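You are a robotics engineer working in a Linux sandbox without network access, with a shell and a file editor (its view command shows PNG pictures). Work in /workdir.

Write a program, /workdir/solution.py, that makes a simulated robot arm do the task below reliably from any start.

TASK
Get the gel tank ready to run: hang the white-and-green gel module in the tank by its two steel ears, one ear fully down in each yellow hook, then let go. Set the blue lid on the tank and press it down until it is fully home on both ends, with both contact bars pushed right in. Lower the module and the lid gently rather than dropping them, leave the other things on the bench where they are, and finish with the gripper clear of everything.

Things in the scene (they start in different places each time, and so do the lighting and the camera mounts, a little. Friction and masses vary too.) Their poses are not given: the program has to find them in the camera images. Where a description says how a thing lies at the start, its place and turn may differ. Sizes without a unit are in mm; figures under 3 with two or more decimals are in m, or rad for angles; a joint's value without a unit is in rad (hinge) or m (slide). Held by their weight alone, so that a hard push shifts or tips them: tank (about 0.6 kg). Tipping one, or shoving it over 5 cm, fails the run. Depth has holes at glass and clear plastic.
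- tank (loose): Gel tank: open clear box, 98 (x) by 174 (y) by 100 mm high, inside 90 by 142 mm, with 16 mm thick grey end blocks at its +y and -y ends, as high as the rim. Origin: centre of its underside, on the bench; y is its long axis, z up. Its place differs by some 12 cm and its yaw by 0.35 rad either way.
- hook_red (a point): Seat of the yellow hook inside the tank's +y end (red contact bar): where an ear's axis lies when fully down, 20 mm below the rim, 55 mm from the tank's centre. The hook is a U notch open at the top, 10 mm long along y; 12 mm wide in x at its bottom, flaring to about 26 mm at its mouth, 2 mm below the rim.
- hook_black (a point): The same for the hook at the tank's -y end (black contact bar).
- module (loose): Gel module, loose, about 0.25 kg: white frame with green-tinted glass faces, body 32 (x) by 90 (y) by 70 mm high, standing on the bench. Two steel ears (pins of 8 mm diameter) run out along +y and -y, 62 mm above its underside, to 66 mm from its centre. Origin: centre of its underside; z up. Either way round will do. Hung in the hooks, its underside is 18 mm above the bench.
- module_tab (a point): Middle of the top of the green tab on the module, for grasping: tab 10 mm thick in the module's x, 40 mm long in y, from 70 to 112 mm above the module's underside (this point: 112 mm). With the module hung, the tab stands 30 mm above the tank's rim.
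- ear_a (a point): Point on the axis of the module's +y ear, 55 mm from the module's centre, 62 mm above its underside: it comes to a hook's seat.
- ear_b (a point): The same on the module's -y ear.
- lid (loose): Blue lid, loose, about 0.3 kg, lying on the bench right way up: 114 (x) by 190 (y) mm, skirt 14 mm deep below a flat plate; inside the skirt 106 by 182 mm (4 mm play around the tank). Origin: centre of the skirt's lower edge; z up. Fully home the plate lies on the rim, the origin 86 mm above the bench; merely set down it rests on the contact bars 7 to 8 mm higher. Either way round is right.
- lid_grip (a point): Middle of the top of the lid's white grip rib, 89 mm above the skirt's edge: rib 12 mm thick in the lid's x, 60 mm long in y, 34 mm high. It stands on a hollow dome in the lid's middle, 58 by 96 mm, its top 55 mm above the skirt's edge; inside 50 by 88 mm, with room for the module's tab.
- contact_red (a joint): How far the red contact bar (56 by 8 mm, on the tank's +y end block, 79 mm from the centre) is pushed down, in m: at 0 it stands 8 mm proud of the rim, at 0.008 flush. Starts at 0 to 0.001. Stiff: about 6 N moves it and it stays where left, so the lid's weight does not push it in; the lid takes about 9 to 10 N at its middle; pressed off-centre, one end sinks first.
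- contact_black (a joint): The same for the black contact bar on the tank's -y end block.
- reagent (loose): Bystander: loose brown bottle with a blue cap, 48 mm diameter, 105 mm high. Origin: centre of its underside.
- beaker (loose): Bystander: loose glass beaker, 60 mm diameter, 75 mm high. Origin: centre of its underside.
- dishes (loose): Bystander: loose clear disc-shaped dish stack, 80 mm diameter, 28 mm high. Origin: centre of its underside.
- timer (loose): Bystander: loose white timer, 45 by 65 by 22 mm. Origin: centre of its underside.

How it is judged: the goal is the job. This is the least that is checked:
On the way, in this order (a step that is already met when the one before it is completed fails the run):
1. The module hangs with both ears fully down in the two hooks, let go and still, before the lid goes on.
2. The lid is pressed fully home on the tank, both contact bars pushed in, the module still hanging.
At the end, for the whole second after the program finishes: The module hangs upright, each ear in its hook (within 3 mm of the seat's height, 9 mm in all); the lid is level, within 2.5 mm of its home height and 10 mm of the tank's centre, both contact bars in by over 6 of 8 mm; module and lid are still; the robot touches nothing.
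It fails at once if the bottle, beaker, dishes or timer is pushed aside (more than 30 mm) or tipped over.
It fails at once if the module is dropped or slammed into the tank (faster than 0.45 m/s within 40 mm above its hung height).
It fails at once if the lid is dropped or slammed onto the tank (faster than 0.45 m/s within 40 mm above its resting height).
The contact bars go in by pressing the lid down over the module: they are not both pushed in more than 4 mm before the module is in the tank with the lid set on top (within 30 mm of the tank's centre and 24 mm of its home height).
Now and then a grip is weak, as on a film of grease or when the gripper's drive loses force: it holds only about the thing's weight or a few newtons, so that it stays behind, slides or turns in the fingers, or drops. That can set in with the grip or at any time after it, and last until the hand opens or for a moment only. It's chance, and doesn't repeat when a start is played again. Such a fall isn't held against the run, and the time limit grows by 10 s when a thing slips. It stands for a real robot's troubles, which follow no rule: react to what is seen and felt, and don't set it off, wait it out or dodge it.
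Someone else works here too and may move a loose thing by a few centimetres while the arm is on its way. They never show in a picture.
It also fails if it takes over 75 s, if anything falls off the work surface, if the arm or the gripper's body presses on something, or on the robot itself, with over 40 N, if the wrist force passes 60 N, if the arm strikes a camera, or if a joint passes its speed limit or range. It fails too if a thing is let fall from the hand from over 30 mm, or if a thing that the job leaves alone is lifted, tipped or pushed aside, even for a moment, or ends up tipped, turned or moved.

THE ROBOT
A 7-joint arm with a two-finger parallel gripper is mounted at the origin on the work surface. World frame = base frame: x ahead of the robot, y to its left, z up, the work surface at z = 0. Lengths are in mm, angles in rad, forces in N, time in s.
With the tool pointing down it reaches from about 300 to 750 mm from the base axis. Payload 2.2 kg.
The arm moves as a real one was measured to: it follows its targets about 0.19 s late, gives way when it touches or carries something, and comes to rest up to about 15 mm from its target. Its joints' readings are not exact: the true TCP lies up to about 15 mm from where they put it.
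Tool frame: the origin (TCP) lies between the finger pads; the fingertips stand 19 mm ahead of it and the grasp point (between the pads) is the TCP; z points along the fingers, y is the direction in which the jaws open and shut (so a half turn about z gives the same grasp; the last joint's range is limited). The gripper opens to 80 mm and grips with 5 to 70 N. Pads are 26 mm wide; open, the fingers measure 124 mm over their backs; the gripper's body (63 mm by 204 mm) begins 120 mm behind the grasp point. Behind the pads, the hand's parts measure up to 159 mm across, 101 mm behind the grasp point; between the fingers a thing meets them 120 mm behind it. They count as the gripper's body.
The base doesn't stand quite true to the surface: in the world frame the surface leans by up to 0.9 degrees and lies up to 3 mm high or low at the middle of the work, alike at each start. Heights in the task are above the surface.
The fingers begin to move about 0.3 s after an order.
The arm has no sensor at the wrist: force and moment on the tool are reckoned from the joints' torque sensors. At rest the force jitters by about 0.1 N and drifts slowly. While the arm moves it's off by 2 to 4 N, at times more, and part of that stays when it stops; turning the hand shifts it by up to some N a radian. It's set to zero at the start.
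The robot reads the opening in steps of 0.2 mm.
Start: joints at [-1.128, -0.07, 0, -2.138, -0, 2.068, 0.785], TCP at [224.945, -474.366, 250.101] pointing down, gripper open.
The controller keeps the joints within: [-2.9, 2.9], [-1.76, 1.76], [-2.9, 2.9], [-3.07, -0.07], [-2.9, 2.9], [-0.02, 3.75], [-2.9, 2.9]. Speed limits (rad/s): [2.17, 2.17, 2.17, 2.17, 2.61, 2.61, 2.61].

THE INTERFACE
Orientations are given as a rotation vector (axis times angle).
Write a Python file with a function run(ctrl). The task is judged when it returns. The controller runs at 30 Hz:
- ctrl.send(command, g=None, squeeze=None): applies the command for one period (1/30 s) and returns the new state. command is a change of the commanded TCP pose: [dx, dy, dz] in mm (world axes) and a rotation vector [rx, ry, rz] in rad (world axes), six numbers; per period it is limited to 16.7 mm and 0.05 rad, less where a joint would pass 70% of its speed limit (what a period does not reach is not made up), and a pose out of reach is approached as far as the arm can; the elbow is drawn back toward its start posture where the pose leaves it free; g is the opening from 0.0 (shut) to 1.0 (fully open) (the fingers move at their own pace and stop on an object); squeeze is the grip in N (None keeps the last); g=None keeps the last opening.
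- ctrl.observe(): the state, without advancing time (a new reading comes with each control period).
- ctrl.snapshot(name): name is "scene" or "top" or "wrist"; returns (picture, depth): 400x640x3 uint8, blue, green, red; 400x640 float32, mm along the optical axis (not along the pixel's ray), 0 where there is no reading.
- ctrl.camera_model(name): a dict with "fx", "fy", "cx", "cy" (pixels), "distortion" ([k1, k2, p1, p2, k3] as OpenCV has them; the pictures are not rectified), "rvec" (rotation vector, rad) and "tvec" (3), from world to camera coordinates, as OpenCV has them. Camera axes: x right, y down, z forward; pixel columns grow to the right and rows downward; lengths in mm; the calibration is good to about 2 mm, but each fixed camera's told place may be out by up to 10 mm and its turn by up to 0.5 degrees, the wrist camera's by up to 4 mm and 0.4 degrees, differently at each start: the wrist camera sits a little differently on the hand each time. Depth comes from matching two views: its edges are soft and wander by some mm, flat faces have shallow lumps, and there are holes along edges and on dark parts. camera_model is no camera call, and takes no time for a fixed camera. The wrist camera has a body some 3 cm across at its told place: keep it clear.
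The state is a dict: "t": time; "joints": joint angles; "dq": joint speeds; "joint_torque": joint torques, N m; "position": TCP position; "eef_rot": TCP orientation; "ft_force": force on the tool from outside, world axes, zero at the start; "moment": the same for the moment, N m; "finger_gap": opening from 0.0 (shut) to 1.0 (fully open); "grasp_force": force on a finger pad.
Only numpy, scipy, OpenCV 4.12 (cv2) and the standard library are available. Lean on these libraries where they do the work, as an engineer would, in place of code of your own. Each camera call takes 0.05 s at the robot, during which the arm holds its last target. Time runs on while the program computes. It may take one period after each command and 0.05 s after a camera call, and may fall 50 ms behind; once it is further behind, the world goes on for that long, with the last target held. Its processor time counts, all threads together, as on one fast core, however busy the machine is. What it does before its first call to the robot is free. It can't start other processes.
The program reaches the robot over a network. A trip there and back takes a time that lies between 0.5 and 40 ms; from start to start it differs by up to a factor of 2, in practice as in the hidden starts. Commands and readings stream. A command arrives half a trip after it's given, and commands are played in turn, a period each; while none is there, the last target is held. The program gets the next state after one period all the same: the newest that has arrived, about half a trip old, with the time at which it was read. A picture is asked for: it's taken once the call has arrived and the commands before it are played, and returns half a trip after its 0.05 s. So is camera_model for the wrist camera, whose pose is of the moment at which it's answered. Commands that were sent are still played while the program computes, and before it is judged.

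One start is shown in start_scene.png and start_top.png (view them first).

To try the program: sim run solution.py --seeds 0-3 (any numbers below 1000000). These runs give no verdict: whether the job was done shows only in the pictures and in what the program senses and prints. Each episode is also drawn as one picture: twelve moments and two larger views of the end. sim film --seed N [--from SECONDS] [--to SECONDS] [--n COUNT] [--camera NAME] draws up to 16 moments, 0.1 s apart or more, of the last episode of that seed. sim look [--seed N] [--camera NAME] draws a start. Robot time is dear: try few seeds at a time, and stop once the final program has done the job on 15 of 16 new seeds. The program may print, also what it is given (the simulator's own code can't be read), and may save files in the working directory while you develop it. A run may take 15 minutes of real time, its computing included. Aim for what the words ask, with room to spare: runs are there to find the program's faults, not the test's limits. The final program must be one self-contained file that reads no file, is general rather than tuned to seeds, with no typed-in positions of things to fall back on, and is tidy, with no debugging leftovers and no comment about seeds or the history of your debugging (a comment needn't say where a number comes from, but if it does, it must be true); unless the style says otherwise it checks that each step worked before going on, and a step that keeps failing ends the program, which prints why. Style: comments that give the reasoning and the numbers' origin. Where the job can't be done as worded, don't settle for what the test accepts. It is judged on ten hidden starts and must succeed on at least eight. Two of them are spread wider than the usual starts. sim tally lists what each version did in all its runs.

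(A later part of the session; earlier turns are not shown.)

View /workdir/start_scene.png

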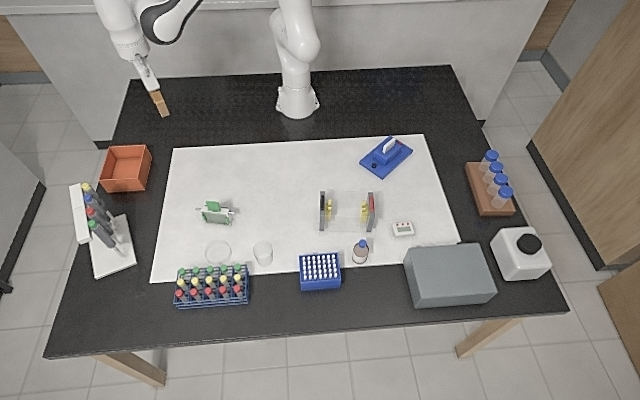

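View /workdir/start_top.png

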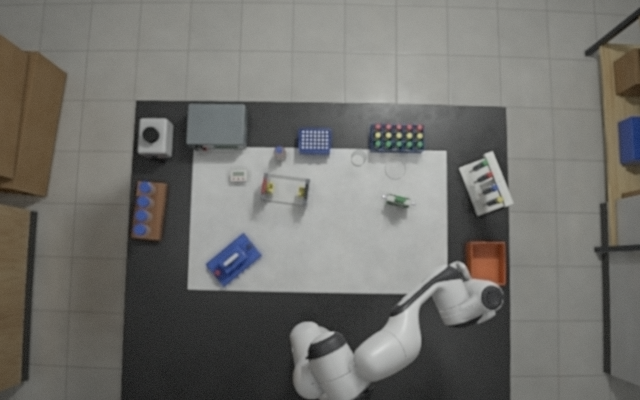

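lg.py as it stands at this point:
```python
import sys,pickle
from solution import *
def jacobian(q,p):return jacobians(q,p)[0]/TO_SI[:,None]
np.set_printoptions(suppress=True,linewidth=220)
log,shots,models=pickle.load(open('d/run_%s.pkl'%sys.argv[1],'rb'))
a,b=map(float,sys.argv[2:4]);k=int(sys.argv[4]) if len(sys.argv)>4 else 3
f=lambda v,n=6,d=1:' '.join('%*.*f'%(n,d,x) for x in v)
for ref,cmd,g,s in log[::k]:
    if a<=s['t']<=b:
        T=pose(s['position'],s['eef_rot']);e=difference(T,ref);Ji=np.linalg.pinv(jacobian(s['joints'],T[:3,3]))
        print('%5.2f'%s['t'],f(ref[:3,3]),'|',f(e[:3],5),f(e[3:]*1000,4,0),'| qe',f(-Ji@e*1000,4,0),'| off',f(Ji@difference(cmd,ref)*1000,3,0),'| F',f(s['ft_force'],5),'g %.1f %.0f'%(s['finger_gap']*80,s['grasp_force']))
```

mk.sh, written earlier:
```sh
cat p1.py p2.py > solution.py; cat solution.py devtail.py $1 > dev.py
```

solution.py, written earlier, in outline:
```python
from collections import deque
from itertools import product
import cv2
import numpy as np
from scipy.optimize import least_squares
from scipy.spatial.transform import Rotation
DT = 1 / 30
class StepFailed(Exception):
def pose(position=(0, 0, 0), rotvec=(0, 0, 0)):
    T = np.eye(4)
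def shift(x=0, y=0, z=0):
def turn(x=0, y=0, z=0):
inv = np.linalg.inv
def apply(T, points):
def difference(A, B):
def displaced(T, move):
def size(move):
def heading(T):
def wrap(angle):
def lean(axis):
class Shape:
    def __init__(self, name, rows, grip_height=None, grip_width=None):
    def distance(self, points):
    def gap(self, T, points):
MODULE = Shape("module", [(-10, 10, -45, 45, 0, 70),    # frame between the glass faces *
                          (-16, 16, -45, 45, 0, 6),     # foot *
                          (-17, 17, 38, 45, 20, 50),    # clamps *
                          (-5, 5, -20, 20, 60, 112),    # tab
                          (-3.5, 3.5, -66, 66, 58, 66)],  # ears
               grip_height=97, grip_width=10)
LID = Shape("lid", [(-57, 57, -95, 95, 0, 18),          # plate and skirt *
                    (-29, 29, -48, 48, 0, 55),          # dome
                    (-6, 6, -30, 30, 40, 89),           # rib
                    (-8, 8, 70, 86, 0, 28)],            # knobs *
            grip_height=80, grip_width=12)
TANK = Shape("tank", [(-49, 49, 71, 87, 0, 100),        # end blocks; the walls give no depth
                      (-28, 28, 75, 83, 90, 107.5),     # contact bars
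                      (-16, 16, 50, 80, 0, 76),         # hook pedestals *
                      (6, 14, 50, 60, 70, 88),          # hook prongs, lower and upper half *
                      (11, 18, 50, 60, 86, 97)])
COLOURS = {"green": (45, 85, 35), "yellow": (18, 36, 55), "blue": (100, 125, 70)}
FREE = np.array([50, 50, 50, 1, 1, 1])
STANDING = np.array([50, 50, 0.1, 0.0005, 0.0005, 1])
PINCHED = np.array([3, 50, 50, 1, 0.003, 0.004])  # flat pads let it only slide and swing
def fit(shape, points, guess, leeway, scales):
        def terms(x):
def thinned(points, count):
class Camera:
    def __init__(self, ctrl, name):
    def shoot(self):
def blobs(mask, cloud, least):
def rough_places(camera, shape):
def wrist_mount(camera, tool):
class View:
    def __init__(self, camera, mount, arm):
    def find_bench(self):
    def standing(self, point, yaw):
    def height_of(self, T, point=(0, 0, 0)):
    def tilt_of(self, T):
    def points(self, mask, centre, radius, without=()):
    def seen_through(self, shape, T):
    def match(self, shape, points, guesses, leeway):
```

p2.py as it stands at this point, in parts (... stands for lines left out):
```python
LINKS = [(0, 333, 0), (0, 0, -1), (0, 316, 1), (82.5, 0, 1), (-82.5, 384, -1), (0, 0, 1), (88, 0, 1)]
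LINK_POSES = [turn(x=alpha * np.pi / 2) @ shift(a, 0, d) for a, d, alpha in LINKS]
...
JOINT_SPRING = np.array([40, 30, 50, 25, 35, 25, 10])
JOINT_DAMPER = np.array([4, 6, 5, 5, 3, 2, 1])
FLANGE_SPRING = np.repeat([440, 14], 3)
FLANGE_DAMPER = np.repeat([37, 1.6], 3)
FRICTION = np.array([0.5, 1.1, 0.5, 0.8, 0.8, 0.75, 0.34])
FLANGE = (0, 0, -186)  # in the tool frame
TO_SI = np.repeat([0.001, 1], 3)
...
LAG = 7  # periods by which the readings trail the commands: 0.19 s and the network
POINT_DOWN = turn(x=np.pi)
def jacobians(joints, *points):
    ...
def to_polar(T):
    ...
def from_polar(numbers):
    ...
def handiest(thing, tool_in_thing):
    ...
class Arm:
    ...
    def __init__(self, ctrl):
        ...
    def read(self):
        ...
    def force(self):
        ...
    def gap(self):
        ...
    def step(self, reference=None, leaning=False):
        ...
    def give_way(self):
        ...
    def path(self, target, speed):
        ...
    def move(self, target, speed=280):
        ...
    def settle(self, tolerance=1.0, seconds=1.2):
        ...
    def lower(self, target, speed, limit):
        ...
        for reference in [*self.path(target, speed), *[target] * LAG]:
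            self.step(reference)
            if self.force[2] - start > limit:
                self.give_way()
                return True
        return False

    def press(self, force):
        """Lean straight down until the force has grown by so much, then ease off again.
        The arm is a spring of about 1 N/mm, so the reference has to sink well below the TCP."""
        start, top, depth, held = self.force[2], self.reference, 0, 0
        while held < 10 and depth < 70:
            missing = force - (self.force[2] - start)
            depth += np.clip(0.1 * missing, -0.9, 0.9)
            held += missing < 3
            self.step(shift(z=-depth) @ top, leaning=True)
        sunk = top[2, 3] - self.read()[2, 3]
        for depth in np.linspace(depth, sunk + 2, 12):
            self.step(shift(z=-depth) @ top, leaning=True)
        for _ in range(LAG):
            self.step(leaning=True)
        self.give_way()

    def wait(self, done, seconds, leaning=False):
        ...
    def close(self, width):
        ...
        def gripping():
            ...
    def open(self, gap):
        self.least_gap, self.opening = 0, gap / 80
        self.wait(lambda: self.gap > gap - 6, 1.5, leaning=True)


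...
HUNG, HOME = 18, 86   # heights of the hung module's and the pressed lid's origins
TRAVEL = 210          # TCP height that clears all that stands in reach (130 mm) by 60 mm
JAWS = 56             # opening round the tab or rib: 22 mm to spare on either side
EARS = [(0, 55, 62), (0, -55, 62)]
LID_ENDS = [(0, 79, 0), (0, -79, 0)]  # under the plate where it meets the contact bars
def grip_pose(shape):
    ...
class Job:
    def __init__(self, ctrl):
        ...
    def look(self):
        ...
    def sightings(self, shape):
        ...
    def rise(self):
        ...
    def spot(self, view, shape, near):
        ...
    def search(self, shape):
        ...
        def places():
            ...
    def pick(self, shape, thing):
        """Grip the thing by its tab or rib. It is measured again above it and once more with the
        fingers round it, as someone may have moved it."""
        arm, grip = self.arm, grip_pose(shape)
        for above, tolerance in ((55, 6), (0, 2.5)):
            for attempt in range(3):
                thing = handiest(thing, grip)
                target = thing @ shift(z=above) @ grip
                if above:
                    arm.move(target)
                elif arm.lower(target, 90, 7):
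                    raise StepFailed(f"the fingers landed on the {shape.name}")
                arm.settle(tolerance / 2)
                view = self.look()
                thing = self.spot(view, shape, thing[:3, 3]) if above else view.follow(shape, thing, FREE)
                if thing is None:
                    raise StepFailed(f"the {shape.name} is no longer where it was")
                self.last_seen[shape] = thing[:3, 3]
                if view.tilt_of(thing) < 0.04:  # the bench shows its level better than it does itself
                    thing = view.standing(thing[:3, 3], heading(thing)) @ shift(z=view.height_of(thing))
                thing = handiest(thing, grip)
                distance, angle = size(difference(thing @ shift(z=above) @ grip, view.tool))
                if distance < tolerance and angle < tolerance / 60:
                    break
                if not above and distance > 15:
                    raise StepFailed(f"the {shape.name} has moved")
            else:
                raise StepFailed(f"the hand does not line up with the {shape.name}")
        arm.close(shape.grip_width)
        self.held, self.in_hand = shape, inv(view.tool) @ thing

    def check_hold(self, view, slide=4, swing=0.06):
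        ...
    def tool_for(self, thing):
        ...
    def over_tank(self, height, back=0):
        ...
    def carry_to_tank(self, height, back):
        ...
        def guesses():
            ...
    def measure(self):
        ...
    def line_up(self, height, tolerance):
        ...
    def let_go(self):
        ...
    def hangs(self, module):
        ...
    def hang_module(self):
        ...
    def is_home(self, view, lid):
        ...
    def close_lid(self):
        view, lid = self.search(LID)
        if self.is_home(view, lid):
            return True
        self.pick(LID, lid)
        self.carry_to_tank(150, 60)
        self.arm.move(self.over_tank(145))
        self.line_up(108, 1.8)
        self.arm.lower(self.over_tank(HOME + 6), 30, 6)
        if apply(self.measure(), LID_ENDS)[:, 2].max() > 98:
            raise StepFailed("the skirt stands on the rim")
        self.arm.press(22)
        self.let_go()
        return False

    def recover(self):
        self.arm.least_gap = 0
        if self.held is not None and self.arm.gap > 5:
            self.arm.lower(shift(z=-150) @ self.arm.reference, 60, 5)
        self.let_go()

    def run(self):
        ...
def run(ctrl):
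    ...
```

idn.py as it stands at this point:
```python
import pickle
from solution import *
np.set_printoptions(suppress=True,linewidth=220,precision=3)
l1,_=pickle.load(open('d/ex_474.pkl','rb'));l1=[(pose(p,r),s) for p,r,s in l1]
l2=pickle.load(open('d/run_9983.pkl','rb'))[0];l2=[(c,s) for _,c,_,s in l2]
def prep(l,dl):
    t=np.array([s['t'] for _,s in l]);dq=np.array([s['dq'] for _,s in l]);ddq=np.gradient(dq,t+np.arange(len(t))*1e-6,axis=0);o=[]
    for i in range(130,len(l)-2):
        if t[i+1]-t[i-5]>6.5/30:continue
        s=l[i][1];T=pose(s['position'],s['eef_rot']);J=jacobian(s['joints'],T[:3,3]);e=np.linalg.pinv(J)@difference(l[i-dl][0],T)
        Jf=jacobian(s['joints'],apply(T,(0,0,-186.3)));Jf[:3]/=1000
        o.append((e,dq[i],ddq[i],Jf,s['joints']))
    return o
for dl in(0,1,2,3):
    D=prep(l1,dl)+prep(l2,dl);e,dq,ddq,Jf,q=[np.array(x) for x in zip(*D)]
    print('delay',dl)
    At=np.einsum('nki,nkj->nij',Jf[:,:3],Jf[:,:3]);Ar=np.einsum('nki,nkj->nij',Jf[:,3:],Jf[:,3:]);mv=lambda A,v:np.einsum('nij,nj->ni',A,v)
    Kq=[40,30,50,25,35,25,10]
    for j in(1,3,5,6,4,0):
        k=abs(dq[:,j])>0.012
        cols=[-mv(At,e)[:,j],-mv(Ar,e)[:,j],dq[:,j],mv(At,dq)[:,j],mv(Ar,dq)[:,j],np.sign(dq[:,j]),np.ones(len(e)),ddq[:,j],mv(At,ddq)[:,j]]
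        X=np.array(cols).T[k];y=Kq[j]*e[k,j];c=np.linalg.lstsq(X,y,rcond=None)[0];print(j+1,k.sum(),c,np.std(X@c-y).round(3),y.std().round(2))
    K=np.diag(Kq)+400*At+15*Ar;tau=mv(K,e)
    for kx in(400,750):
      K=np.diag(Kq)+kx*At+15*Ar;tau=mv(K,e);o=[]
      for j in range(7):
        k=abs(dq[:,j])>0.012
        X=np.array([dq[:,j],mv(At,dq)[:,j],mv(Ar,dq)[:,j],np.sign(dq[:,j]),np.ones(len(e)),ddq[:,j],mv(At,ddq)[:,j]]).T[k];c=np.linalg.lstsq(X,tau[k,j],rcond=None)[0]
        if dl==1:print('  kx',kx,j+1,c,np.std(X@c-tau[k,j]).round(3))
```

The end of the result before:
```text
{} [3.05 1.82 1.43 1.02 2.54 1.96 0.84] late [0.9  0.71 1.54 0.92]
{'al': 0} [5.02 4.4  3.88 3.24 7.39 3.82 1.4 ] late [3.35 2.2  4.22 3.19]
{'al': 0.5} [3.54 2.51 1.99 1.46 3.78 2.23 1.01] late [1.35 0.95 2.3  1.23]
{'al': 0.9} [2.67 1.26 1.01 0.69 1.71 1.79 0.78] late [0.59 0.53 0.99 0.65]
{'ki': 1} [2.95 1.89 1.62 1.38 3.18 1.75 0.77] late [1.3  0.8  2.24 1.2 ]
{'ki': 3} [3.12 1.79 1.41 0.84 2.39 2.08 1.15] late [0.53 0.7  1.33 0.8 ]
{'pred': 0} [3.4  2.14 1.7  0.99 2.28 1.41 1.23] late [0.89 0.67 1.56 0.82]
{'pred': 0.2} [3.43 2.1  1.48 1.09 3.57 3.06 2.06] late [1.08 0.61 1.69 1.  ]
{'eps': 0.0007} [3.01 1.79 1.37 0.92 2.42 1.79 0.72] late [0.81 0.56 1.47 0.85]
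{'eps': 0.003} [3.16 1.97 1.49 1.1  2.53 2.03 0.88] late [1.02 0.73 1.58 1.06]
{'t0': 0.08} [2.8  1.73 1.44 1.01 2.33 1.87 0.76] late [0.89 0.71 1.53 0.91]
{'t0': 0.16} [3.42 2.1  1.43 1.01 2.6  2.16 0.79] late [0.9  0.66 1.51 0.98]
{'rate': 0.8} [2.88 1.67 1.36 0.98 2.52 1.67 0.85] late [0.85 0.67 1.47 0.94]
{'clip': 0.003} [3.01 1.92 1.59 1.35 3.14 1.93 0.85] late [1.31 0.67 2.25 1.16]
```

```bash
cd /workdir; sed -i 's/^PAR=.*/PAR=dict(al=.9,eps=.0008,ki=2.5,pred=.09,t0=.09,clip=.008,LAG=7,rate=.7,kn=0)/' p2.py; sh mk.sh; OMP_NUM_THREADS=1 python3 mock.py "[{},dict(al=.8),dict(al=1),dict(al=1.1),dict(ki=3.5),dict(pred=.06),dict(pred=.13),dict(eps=.0004),dict(t0=.06)]"
```

```text
{} [2.16 1.32 1.   0.58 1.55 1.32 0.88] late [0.46 0.64 0.67 0.54]
{'al': 0.8} [2.36 1.36 1.09 0.59 1.77 1.32 0.79] late [0.52 0.45 0.83 0.58]
{'al': 1} [2.03 1.36 0.95 0.58 1.37 1.63 0.98] late [0.44 0.87 0.59 0.42]
{'al': 1.1} [1.89 1.42 0.92 0.69 1.28 1.74 1.21] late [0.44 1.22 0.59 0.49]
{'ki': 3.5} [2.13 1.5  1.12 0.51 1.27 1.42 0.99] late [0.41 0.67 0.53 0.44]
{'pred': 0.06} [2.48 1.47 1.29 0.58 1.71 1.41 0.93] late [0.52 0.61 0.63 0.57]
{'pred': 0.13} [2.06 1.22 0.9  0.57 1.56 1.76 1.04] late [0.41 0.61 0.59 0.65]
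{'eps': 0.0004} [2.18 1.32 1.05 0.53 1.54 1.32 0.88] late [0.4  0.64 0.59 0.49]
{'t0': 0.06} [1.84 1.55 1.13 0.57 1.54 1.64 0.88] late [0.47 0.63 0.74 0.45]
```

```bash
cd /workdir; python3 - <<'E'
s=open('p2.py').read()
import re
s=re.sub(r'PAR=dict.*\n','',s)
for k,v in dict(al='0.9',eps='0.0005',ki='3',pred='0.11',t0='0.09',clip='0.008',rate='0.7').items():s=s.replace("PAR['%s']"%k,v)
a=s.index('    def press(');b=s.index('    def wait(')
s=s[:a]+'''    def press(self, travel, force):
        """Press straight down over some mm of travel until the force has grown by so much."""
        start, held = self.force[2], 0
        for reference in self.path(shift(z=-travel) @ self.reference, 30):
            self.step(reference, leaning=True)
        while held < 12 and self.load > -1.6 * force:
            missing = force - (self.force[2] - start)
            self.load -= np.clip(0.1 * missing, -0.8, 0.8)
            held += missing < 3
            self.step(leaning=True)
        for self.load in np.linspace(self.load, 0, 10):
            self.step(leaning=True)
        self.wait(lambda: False, LAG * DT, leaning=True)
        self.give_way()

'''+s[b:]
s=s.replace("self.arm.press(22)","self.arm.press(7, 22)")
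s=s.replace("self.held, self.in_hand = shape, inv(view.tool) @ thing","self.held, self.in_hand = shape, inv(arm.read()) @ thing\n        arm.load = 2.7")
s=s.replace("self.least_gap, self.opening = 0, gap / 80","self.least_gap, self.load, self.opening = 0, 0, gap / 80")
s=s.replace("    def recover(self):\n        self.arm.least_gap = 0","    def recover(self):\n        self.arm.least_gap = 0")
open('p2.py','w').write(s)
E
sh mk.sh; sim run dev.py --seeds 1
```

```text
seed 1: stopped at 54.66 s: the program stopped with an error, or used up its computing time (54.66 s, 2.32 s of it while the program computed)
  peaks (forces smoothed over 0.04 s; joint_speed as a share of its limit): {'wrist_N': 4.82, 'joint_speed': 0.62}
  printed:
    Traceback (most recent call last):
      File "/workdir/dev.py", line 859, in run
        pickle.dump((REC.log,REC.shots,REC.models),open('d/run_%s.pkl'%tag,'wb'))
        ~~~~~~~~~~~^^^^^^^^^^^^^^^^^^^^^^^^^^^^^^^^^^^^^^^^^^^^^^^^^^^^^^^^^^^^^^
    OSError: [Errno 27] File too large
      3.9 search [478.8 173.8   4. ] [-0.017 -0.034 -0.163] h-0.6 tilt0.010
      3.9 hangs False [[-81.1, 221.0, 61.6], [-131.3, 123.2, 61.3]]
      8.4 pick gap 7.8 F 50 [ 0.2  0.2 -0.4] [0.003 0.001 0.003]
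      11.6 carry_to_tank tank [632.5  40.    7.8] [-0.03  -0.017  0.301] hand [ 0.4  0.7 -0.3] [0.003 0.001 0.004]
      13.0 measure [  0.3  -1.  111.4] [-0.001  0.001 -0.002] hand [-0.1  0.7 -0.3] [0.002 0.001 0.004]
      14.3 measure [-0.6 -2.  46.3] [-0.     0.002 -0.012] hand [ 0.   0.8 -0.4] [0.003 0.001 0.003]
      15.6 measure [ 2.9 -0.7 17.6] [-0.001 -0.002  0.009] hand [ 0.4  0.9 -0.3] [0.004 0.001 0.003]
      18.1 search [633.4  41.4  24. ] [ 0.038 -0.036 -2.821] h17.4 tilt0.014
      18.1 hangs True [[2.4, -56.3, 79.3], [0.7, 53.7, 79.6]]
      20.0 search [ 534.7 -323.     8.6] [-0.034 -0.004  0.11 ] h-0.6 tilt0.001
      20.0 is_home False [-0.5, -0.6]
      24.4 pick gap 9.9 F 50 [-0.4  0.1  0. ] [0.    0.001 0.   ]
    28.0 s: the tank is nowhere to be seen
      32.7 search [681.8 -96.6  58.9] [0.528 0.097 0.356] h50.6 tilt0.570
      32.7 is_home False [93.2, 7.9]
      37.5 pick gap 9.9 F 50 [ 1.5  0.3 -0.3] [ 0.    -0.001 -0.002]
    40.8 s: the tank is nowhere to be seen
      45.8 search [681.7 -94.5  58.6] [0.528 0.092 0.346] h50.5 tilt0.569
      45.8 is_home False [93.1, 7.9]
    47.3 s: the lid is no longer where it was
      50.1 search [679.8 -96.2  58.2] [0.528 0.092 0.346] h50.5 tilt0.569
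      50.1 is_home False [93.0, 7.9]
    51.2 s: the lid is no longer where it was
      52.9 search [680.4 -96.2  58.2] [0.526 0.092 0.344] h50.5 tilt0.568
      52.9 is_home False [93.0, 8.0]
    54.2 s: the lid is no longer where it was
    Stopping
    log 9983
seed 1 drawn, picture: /workdir/pics/film_9_1.png
1 run
```

View /workdir/pics/film_9_1.png

```bash
cd /workdir; ls -la d; sim film --seed 1 --from 26 --to 29 --n 6 --camera wrist
```

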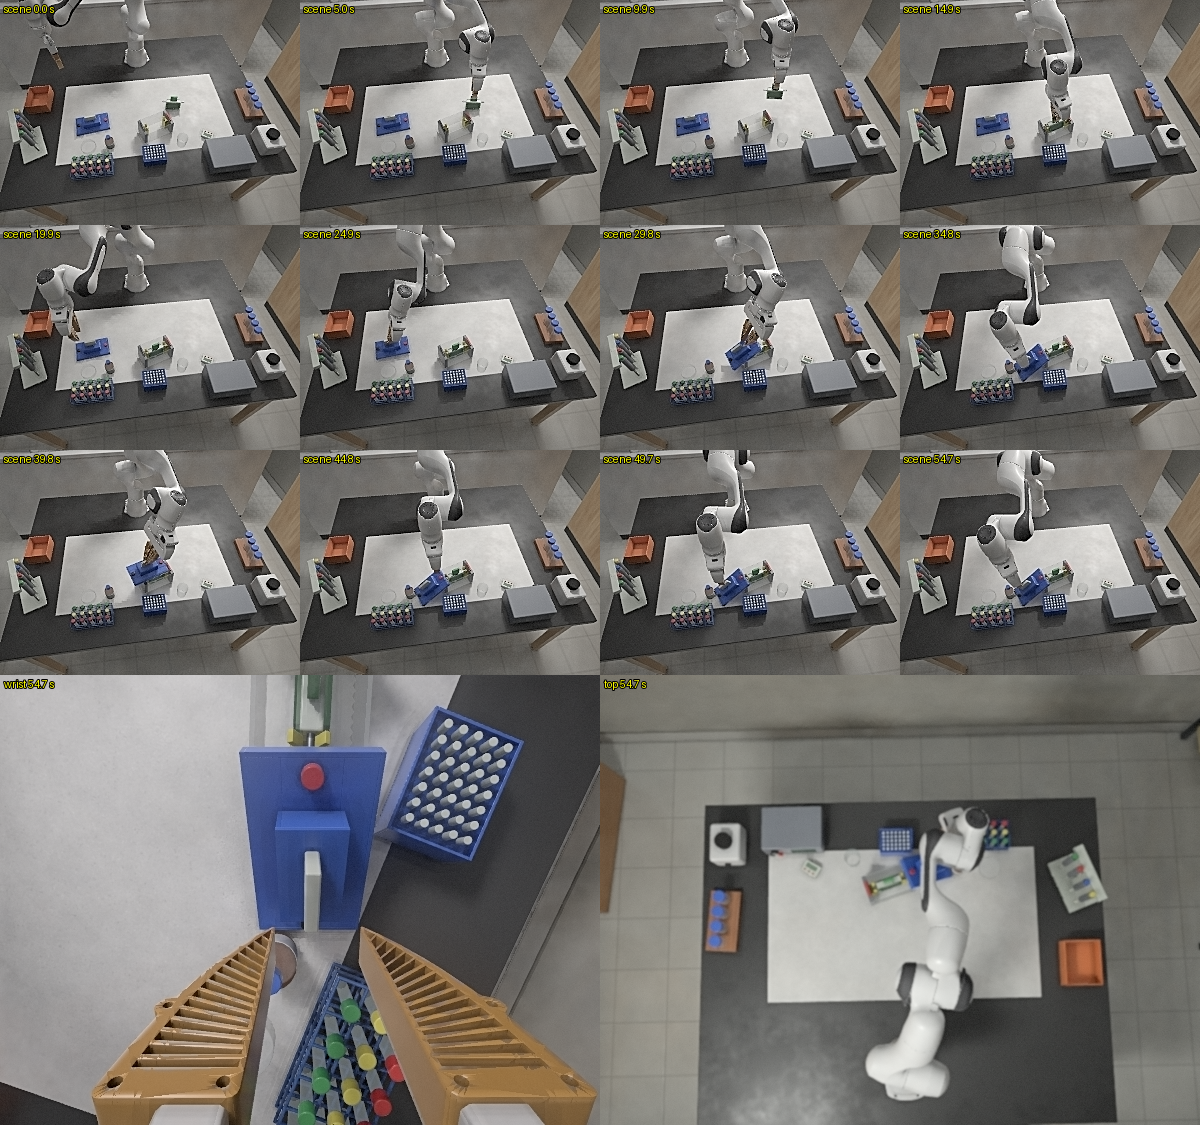

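```text
total 118588
drwxr-xr-x 2 agent agent     4096 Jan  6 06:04 .
drwxr-xr-x 4 agent agent     4096 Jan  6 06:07 ..
-rw-r--r-- 1 agent agent  5377847 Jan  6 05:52 cap_1799214744205.pkl
-rw-r--r-- 1 agent agent  5377847 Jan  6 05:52 cap_1799214745243.pkl
-rw-r--r-- 1 agent agent  5377847 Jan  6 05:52 cap_1799214746208.pkl
-rw-r--r-- 1 agent agent  5377847 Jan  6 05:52 cap_1799214746340.pkl
-rw-r--r-- 1 agent agent  5377847 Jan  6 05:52 cap_1799214751331.pkl
-rw-r--r-- 1 agent agent  5377847 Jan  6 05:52 cap_1799214753437.pkl
-rw-r--r-- 1 agent agent 22040850 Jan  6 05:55 ex_474.pkl
-rw-r--r-- 1 agent agent 67108864 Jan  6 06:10 run_9983.pkl
picture: /workdir/pics/part_0_1.png
```

```bash
cd /workdir; python3 - <<'E'
import pickle,os
u=pickle._Unpickler(open('d/run_9983.pkl','rb'))
try:u.load()
except Exception as e:print(e)
v=list(u.memo.values())
log=[x for x in v if isinstance(x,tuple) and len(x)==4 and isinstance(x[3],dict)]
shots=[x for x in v if isinstance(x,tuple) and len(x)==3 and isinstance(x[0],str) and isinstance(x[2],dict)]
print(len(log),len(shots))
o=pickle.load(open('d/cap_1799214746340.pkl','rb'));models={n:o[n][1] for n in('scene','top','wrist')};print(models['scene'])
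os.makedirs('d/9983',exist_ok=True)
pickle.dump((log,len(shots),models),open('d/run_9983.pkl','wb'))
for i,s in enumerate(shots):pickle.dump(s,open('d/9983/%d.pkl'%i,'wb'));print(i,s[0],round(s[2]['t'],1),end='; ')
s=open('devtail.py').read()
s=s.replace("pickle.dump((REC.log,REC.shots,REC.models),open('d/run_%s.pkl'%tag,'wb'))","""pickle.dump((REC.log,len(REC.shots),REC.models),open('d/run_%s.pkl'%tag,'wb'));os.makedirs('d/'+tag,exist_ok=True)
        for i,s in enumerate(REC.shots):pickle.dump(s,open('d/%s/%d.pkl'%(tag,i),'wb'))""")
open('devtail.py','w').write(s)
E
cat > rp.py <<'E'
from solution import *
import pickle,time
np.set_printoptions(suppress=True,precision=3,linewidth=160)
class C:
    def __init__(s,snap,model):s.a,s.b=snap,model
    def snapshot(s,n):return s.a
    def camera_model(s,n):return s.b
class A:
    def __init__(s,st):s.T=pose(st['position'],st['eef_rot'])
    def read(s):return s.T
class Run:
    def __init__(s,tag):
        s.tag=tag;s.log,s.n,s.models=pickle.load(open('d/run_%s.pkl'%tag,'rb'));s.shots=[pickle.load(open('d/%s/%d.pkl'%(tag,i),'rb')) for i in range(s.n)]
        s.c=C(s.shots[0][1],s.models['wrist']);s.cam=Camera(s.c,'wrist');s.mount=wrist_mount(s.cam,A(s.shots[0][2]).T)
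    def at(s,t):return min((x for x in s.shots if x[0]=='wrist'),key=lambda x:abs(x[2]['t']-t))
    def view(s,t):
        x=s.at(t);s.c.a=x[1];v=View(s.cam,s.mount,A(x[2]));v.im=x[1][0];v.t=x[2]['t'];return v
def draw(v,items=()):
    im=v.im.copy()
    dd=cv2.applyColorMap(np.clip((v.height+10)/160*255,0,255).astype('u1'),cv2.COLORMAP_TURBO);dd[~v.good]=0
    for sh,T in items:
        if T is None:continue
        for c,h in zip(sh.centres,sh.halves):
            P=np.array(list(product((-1,1),repeat=3)));Q=apply(inv(v.eye)@T,c+P*h)
            px=cv2.projectPoints(Q,np.zeros(3),np.zeros(3),v.camera.K,v.camera.distortion)[0][:,0]
            for i in range(8):
                for j in range(i):
                    if (P[i]!=P[j]).sum()==1:cv2.line(im,tuple(int(x) for x in px[i]*16),tuple(int(x) for x in px[j]*16),(255,0,255),1,16,4)
    return np.hstack([v.im,im,dd])
E
python3 - <<'E'
from rp import *
r=Run('9983');o=[]
for t in(11.6,14.3,28,40.8,47.3):
    v=r.view(t);tank=v.standing([632.5,40,8],.3);f=v.find_tank(tank);print(v.t,f is not None, v.seen_through(TANK,tank));o.append(draw(v,[(TANK,tank if f is None else f)]))
cv2.imwrite('a.png',np.vstack(o))
E
python3 lg.py 9983 11 17 4
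```

View /workdir/a.png

```text

1469 36
{'fx': 370.84577258041026, 'fy': 370.84577258041026, 'cx': 315.4237422181868, 'cy': 199.74651643422678, 'distortion': array([0.02609555, 0.        , 0.        , 0.        , 0.        ]), 'rvec': array([ 1.9703585 ,  1.73247512, -0.54928493]), 'tvec': array([ -99.83299831, -392.69752329, 1567.82524719])}
0 wrist 0.2; 1 scene 0.2; 2 scene 0.3; 3 wrist 3.8; 4 wrist 5.1; 5 wrist 5.8; 6 wrist 7.3; 7 wrist 9.2; 8 wrist 11.6; 9 wrist 12.9; 10 wrist 14.2; 11 wrist 15.5; 12 wrist 17.9; 13 scene 18.2; 14 wrist 19.9; 15 wrist 21.3; 16 wrist 22.5; 17 wrist 23.4; 18 wrist 25.1; 19 wrist 28.0; 20 scene 28.2; 21 top 28.2; 22 wrist 31.6; 23 scene 31.7; 24 wrist 32.7; 25 wrist 33.9; 26 wrist 35.9; 27 wrist 36.5; 28 wrist 38.3; 29 wrist 40.8; 30 scene 41.0; 31 top 41.1; 32 wrist 44.5; 33 scene 44.6; 34 wrist 45.7; 35 wrist 47.3; 11.575 True 0.0
14.2167 True 0.0028735632183908046
28.0 False 0.0
40.8417 False 0.0
47.3 False 0.0
11.12  626.2   49.3  243.1 |   0.3  -4.9  -2.0   -3   -5  -17 | qe    2    2    5   10    3  -12  -13 | off  -2   4   5  25  18 -30 -12 | F  -5.0   8.3  -3.4 g 7.8 50
11.26  626.2   49.3  243.1 |   0.0  -1.8  -1.3   -2   -5  -11 | qe   -0    3    2    9    3  -10  -10 | off  -5  13   6  36  22 -35 -27 | F  -5.0   8.1  -2.9 g 7.8 50
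11.39  626.2   49.3  243.1 |   0.2   1.6   0.4   -0   -3    2 | qe   -2    2   -1    3    1   -4   -1 | off   2   5   0  22  -6 -29   4 | F  -4.1   8.9  -2.0 g 7.8 50
11.68  626.2   49.1  242.9 |   0.5   2.1   1.3    1   -3    7 | qe   -1    1   -2   -1   -0   -1    4 | off  -1   1   1  12   5 -17  -4 | F  -4.3   7.8  -2.4 g 7.8 50
11.81  627.2   46.0  240.2 |  -0.5   5.2   3.8   13   -3   17 | qe    1    7   -5    0  -12    2   18 | off   4  13  -1  25 -12  -2  12 | F  -4.7   7.9  -2.5 g 7.8 50
11.94  627.3   45.6  235.8 |  -0.8   4.8   6.7   10   -1   14 | qe    0    8   -4   -6  -10   11   14 | off   3   1  -2   2 -11  10  10 | F  -4.5   7.6  -2.0 g 7.8 50
12.07  627.6   45.3  223.9 |  -1.2   4.0  15.6    6    2    9 | qe   -1   13   -3  -24   -6   38    8 | off   2  -1  -3  -1 -10  12  10 | F  -4.5   8.1  -1.1 g 7.8 50
12.21  627.7   45.1  217.0 |  -0.3   3.1  15.3    5    1    7 | qe   -0   11   -3  -25   -5   37    7 | off   4   0  -2   1 -13  12  13 | F  -4.5   9.0  -1.1 g 7.8 50
12.34  627.7   45.1  217.0 |   0.3   1.9   4.5    4    2    5 | qe    0    1   -2  -11   -4   14    6 | off   5 -19  -3 -17 -15  15  15 | F  -4.7   8.3  -2.0 g 7.8 50
12.47  627.7   45.1  217.0 |  -0.3   1.3  -0.9    1    4    4 | qe   -0   -4   -1   -4   -2    4    4 | off   3 -11  -4   3 -12 -15  14 | F  -5.4   9.0  -0.9 g 7.8 50
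12.61  627.7   45.1  217.0 |  -0.6   1.0  -1.3    1    5    3 | qe   -0   -4   -1   -3   -1    4    3 | off   3 -22  -5 -22 -15  20  17 | F  -5.5   9.5  -0.2 g 7.8 50
12.74  627.7   45.1  217.0 |   0.2   0.3  -1.0    0    2    1 | qe    0   -3   -0   -3   -1    2    1 | off   3 -23  -2 -17  -6  -2  16 | F  -5.7   9.4  -0.2 g 7.8 50
13.04  627.7   45.1  216.7 |   0.7   0.3   0.2    0   -0    0 | qe   -0   -2   -0   -3   -0    1    0 | off   1 -25  -2 -22  -5  11   7 | F  -5.5   9.0  -1.0 g 7.8 50
13.18  627.9   45.0  210.6 |   0.6   0.3   6.5    0   -1    0 | qe   -0    4   -0  -11   -0   15    0 | off   2  -7  -4 -10 -12  22  14 | F  -5.6   8.8  -1.1 g 7.8 50
13.31  628.1   44.9  198.8 |   0.5   0.2  16.5    0   -3   -1 | qe   -0   15    0  -21    0   34   -0 | off  -3  -6   0 -10   6  22  -5 | F  -5.2   9.4  -0.5 g 7.8 50
13.44  628.4   44.7  184.1 |   0.3  -0.1  23.9    1   -5   -1 | qe   -0   26    0  -25    0   46   -1 | off  -5  -5   3  -9  16  22 -14 | F  -4.6   9.6  -0.8 g 7.8 50
13.57  628.8   44.5  169.3 |  -0.0   0.2  25.1    1   -6   -1 | qe   -1   30    0  -22    0   47   -0 | off  -0  -4  -3  -8  -9  22  -1 | F  -5.3   8.3  -2.1 g 7.8 50
13.71  629.0   44.4  157.5 |  -0.1   0.5  20.7    1   -5   -1 | qe   -1   27    0  -16    0   38   -1 | off  -7  -4   3  -7  15  22 -19 | F  -4.9  10.0  -2.1 g 7.8 50
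13.84  629.1   44.3  151.4 |   0.1  -0.1  11.8    0   -3   -1 | qe   -0   16    0   -7    0   20   -1 | off   0  -4   0  -7  -4  22  -6 | F  -5.2   9.3  -2.9 g 7.8 50
13.97  629.1   44.3  151.1 |   0.1  -0.1   1.6    1   -0   -1 | qe    0    2    0   -1   -1    3   -0 | off   4 -12  -4   9 -15 -28   5 | F  -4.6   9.5  -2.4 g 7.8 50
14.11  629.1   44.3  151.1 |  -0.4  -0.3  -0.4   -1    3   -0 | qe    0   -1    0   -1    1    3   -0 | off  -4 -25   3 -24  14  21  -4 | F  -4.7   9.0  -1.4 g 7.8 50
14.41  629.2   44.3  150.1 |   1.0   0.7   1.5    0   -3    1 | qe   -1    1   -0   -2    0    1   -0 | off  -1  -8  -2  -5  -2   5   2 | F  -5.5   9.1  -2.1 g 7.8 50
14.54  629.3   44.5  146.1 |   0.8   0.2   5.4    0   -2   -1 | qe   -0    6    0   -5   -0    9   -1 | off  -2  -5  -0  -8  -5  21 -11 | F  -5.3   9.4  -2.0 g 7.8 50
14.68  629.4   44.7  140.2 |   0.5  -0.6   9.8    0   -2   -4 | qe    0   13    1   -7   -0   18   -3 | off  -0  -4  -0  -8  -6  21 -10 | F  -5.0   9.5  -1.7 g 7.8 50
14.81  629.5   44.9  133.6 |   0.1  -0.1  12.0    1   -3   -6 | qe   -1   17    1   -7   -1   22   -5 | off  -1  -4  -2  -7  -9  21 -11 | F  -4.9   9.0  -1.7 g 7.8 50
14.94  629.6   45.2  127.4 |  -0.1  -0.2  11.3    1   -3   -6 | qe   -1   17    1   -5   -0   20   -5 | off  -3  -4   1  -7  -1  21 -14 | F  -6.0   9.6  -1.4 g 7.8 50
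15.07  629.7   45.3  122.8 |   0.0  -0.3   8.7    0   -2   -6 | qe   -0   14    1   -3   -0   15   -5 | off  -3  -4   1  -7  -1  21 -14 | F  -4.6   8.2  -1.9 g 7.8 50
15.21  629.8   45.4  121.0 |  -0.1   0.1   4.3    1   -1   -4 | qe   -0    7    0   -1   -1    7   -3 | off  -0   5  -2   9 -12  13 -10 | F  -5.1   8.4  -2.3 g 7.8 50
15.34  629.8   45.4  121.0 |   0.3  -0.2   1.1   -1   -1   -2 | qe   -1    1    1   -1    1    1   -3 | off  -9 -21   7  -9  17 -20 -22 | F  -6.3   8.7  -0.9 g 7.8 50
15.65  629.8   45.4  121.0 |   0.3   0.3   1.1    1   -1   -1 | qe   -0    1   -0   -1   -1    1   -0 | off   1   1  -3  -7 -10   3  -2 | F  -4.8   8.4  -2.3 g 7.8 50
15.78  629.8   45.4  121.0 |   0.2   0.2   1.0    1   -1   -0 | qe    0    1   -0   -1   -1    1   -0 | off   2   5  -3  -2 -11   5   0 | F  -4.7   8.8  -0.4 g 7.8 50
15.92  629.8   45.4  121.0 |   0.3   0.1   1.0    0   -1   -0 | qe   -0    1   -0   -1   -0    1   -0 | off   1   3  -3  -9 -10  18  -2 | F  -4.9   9.2  -0.1 g 7.8 50
16.05  629.8   45.4  121.0 |   0.1   0.1   0.8    0   -0   -0 | qe   -0    1   -0   -1   -0    1   -0 | off  -0   6  -2  -5  -5  17  -3 | F  -5.5   8.5  -0.3 g 14.7 0
16.18  629.8   45.4  121.0 |  -0.4   0.1   0.0    0    1   -0 | qe   -0    0   -0   -0   -0    1   -0 | off   1  -5  -3 -10 -11  16  -5 | F  -5.5   8.2  -0.3 g 27.5 0
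16.32  629.8   45.4  121.0 |  -0.4   0.1  -0.2    0    1   -0 | qe   -0   -0   -0    0   -0    1   -0 | off  -0   2  -1  -4  -6  17  -5 | F  -5.3   8.4   0.1 g 40.7 0
16.45  629.8   45.4  121.7 |  -0.4   0.1  -0.9    0    1   -0 | qe   -0   -1   -0    0   -0   -0   -0 | off  -0  -5  -2  -1  -7  -7  -6 | F  -5.4   8.1   0.1 g 53.5 0
16.58  629.8   45.4  136.3 |  -0.3   0.1 -15.3    0    1   -0 | qe    0  -22   -0    9   -0  -31   -1 | off  -1  -9  -0   3  -6 -26 -13 | F  -5.6   8.2  -0.2 g 55.8 0
16.72  629.8   45.4  162.0 |   0.1   0.1 -37.2    0    1   -0 | qe    0  -54   -0   23   -0  -76   -2 | off  -2 -10   1   3  -2 -26 -14 | F  -6.1   8.3  -1.0 g 56.0 0
16.85  629.8   45.4  189.0 |   0.5   0.1 -47.2   -0    4   -0 | qe    1  -67   -0   30    0  -94   -2 | off  -2  -8   2   5  -0 -26 -14 | F  -4.7  10.1  -1.4 g 56.0 0
16.98  629.8   45.4  207.3 |   1.3   0.5 -36.8   -0    3   -0 | qe    0  -49   -0   28    0  -74   -2 | off  -2  -5  -1   7  -6 -26 -14 | F  -5.9   8.0   0.2 g 56.0 0
```

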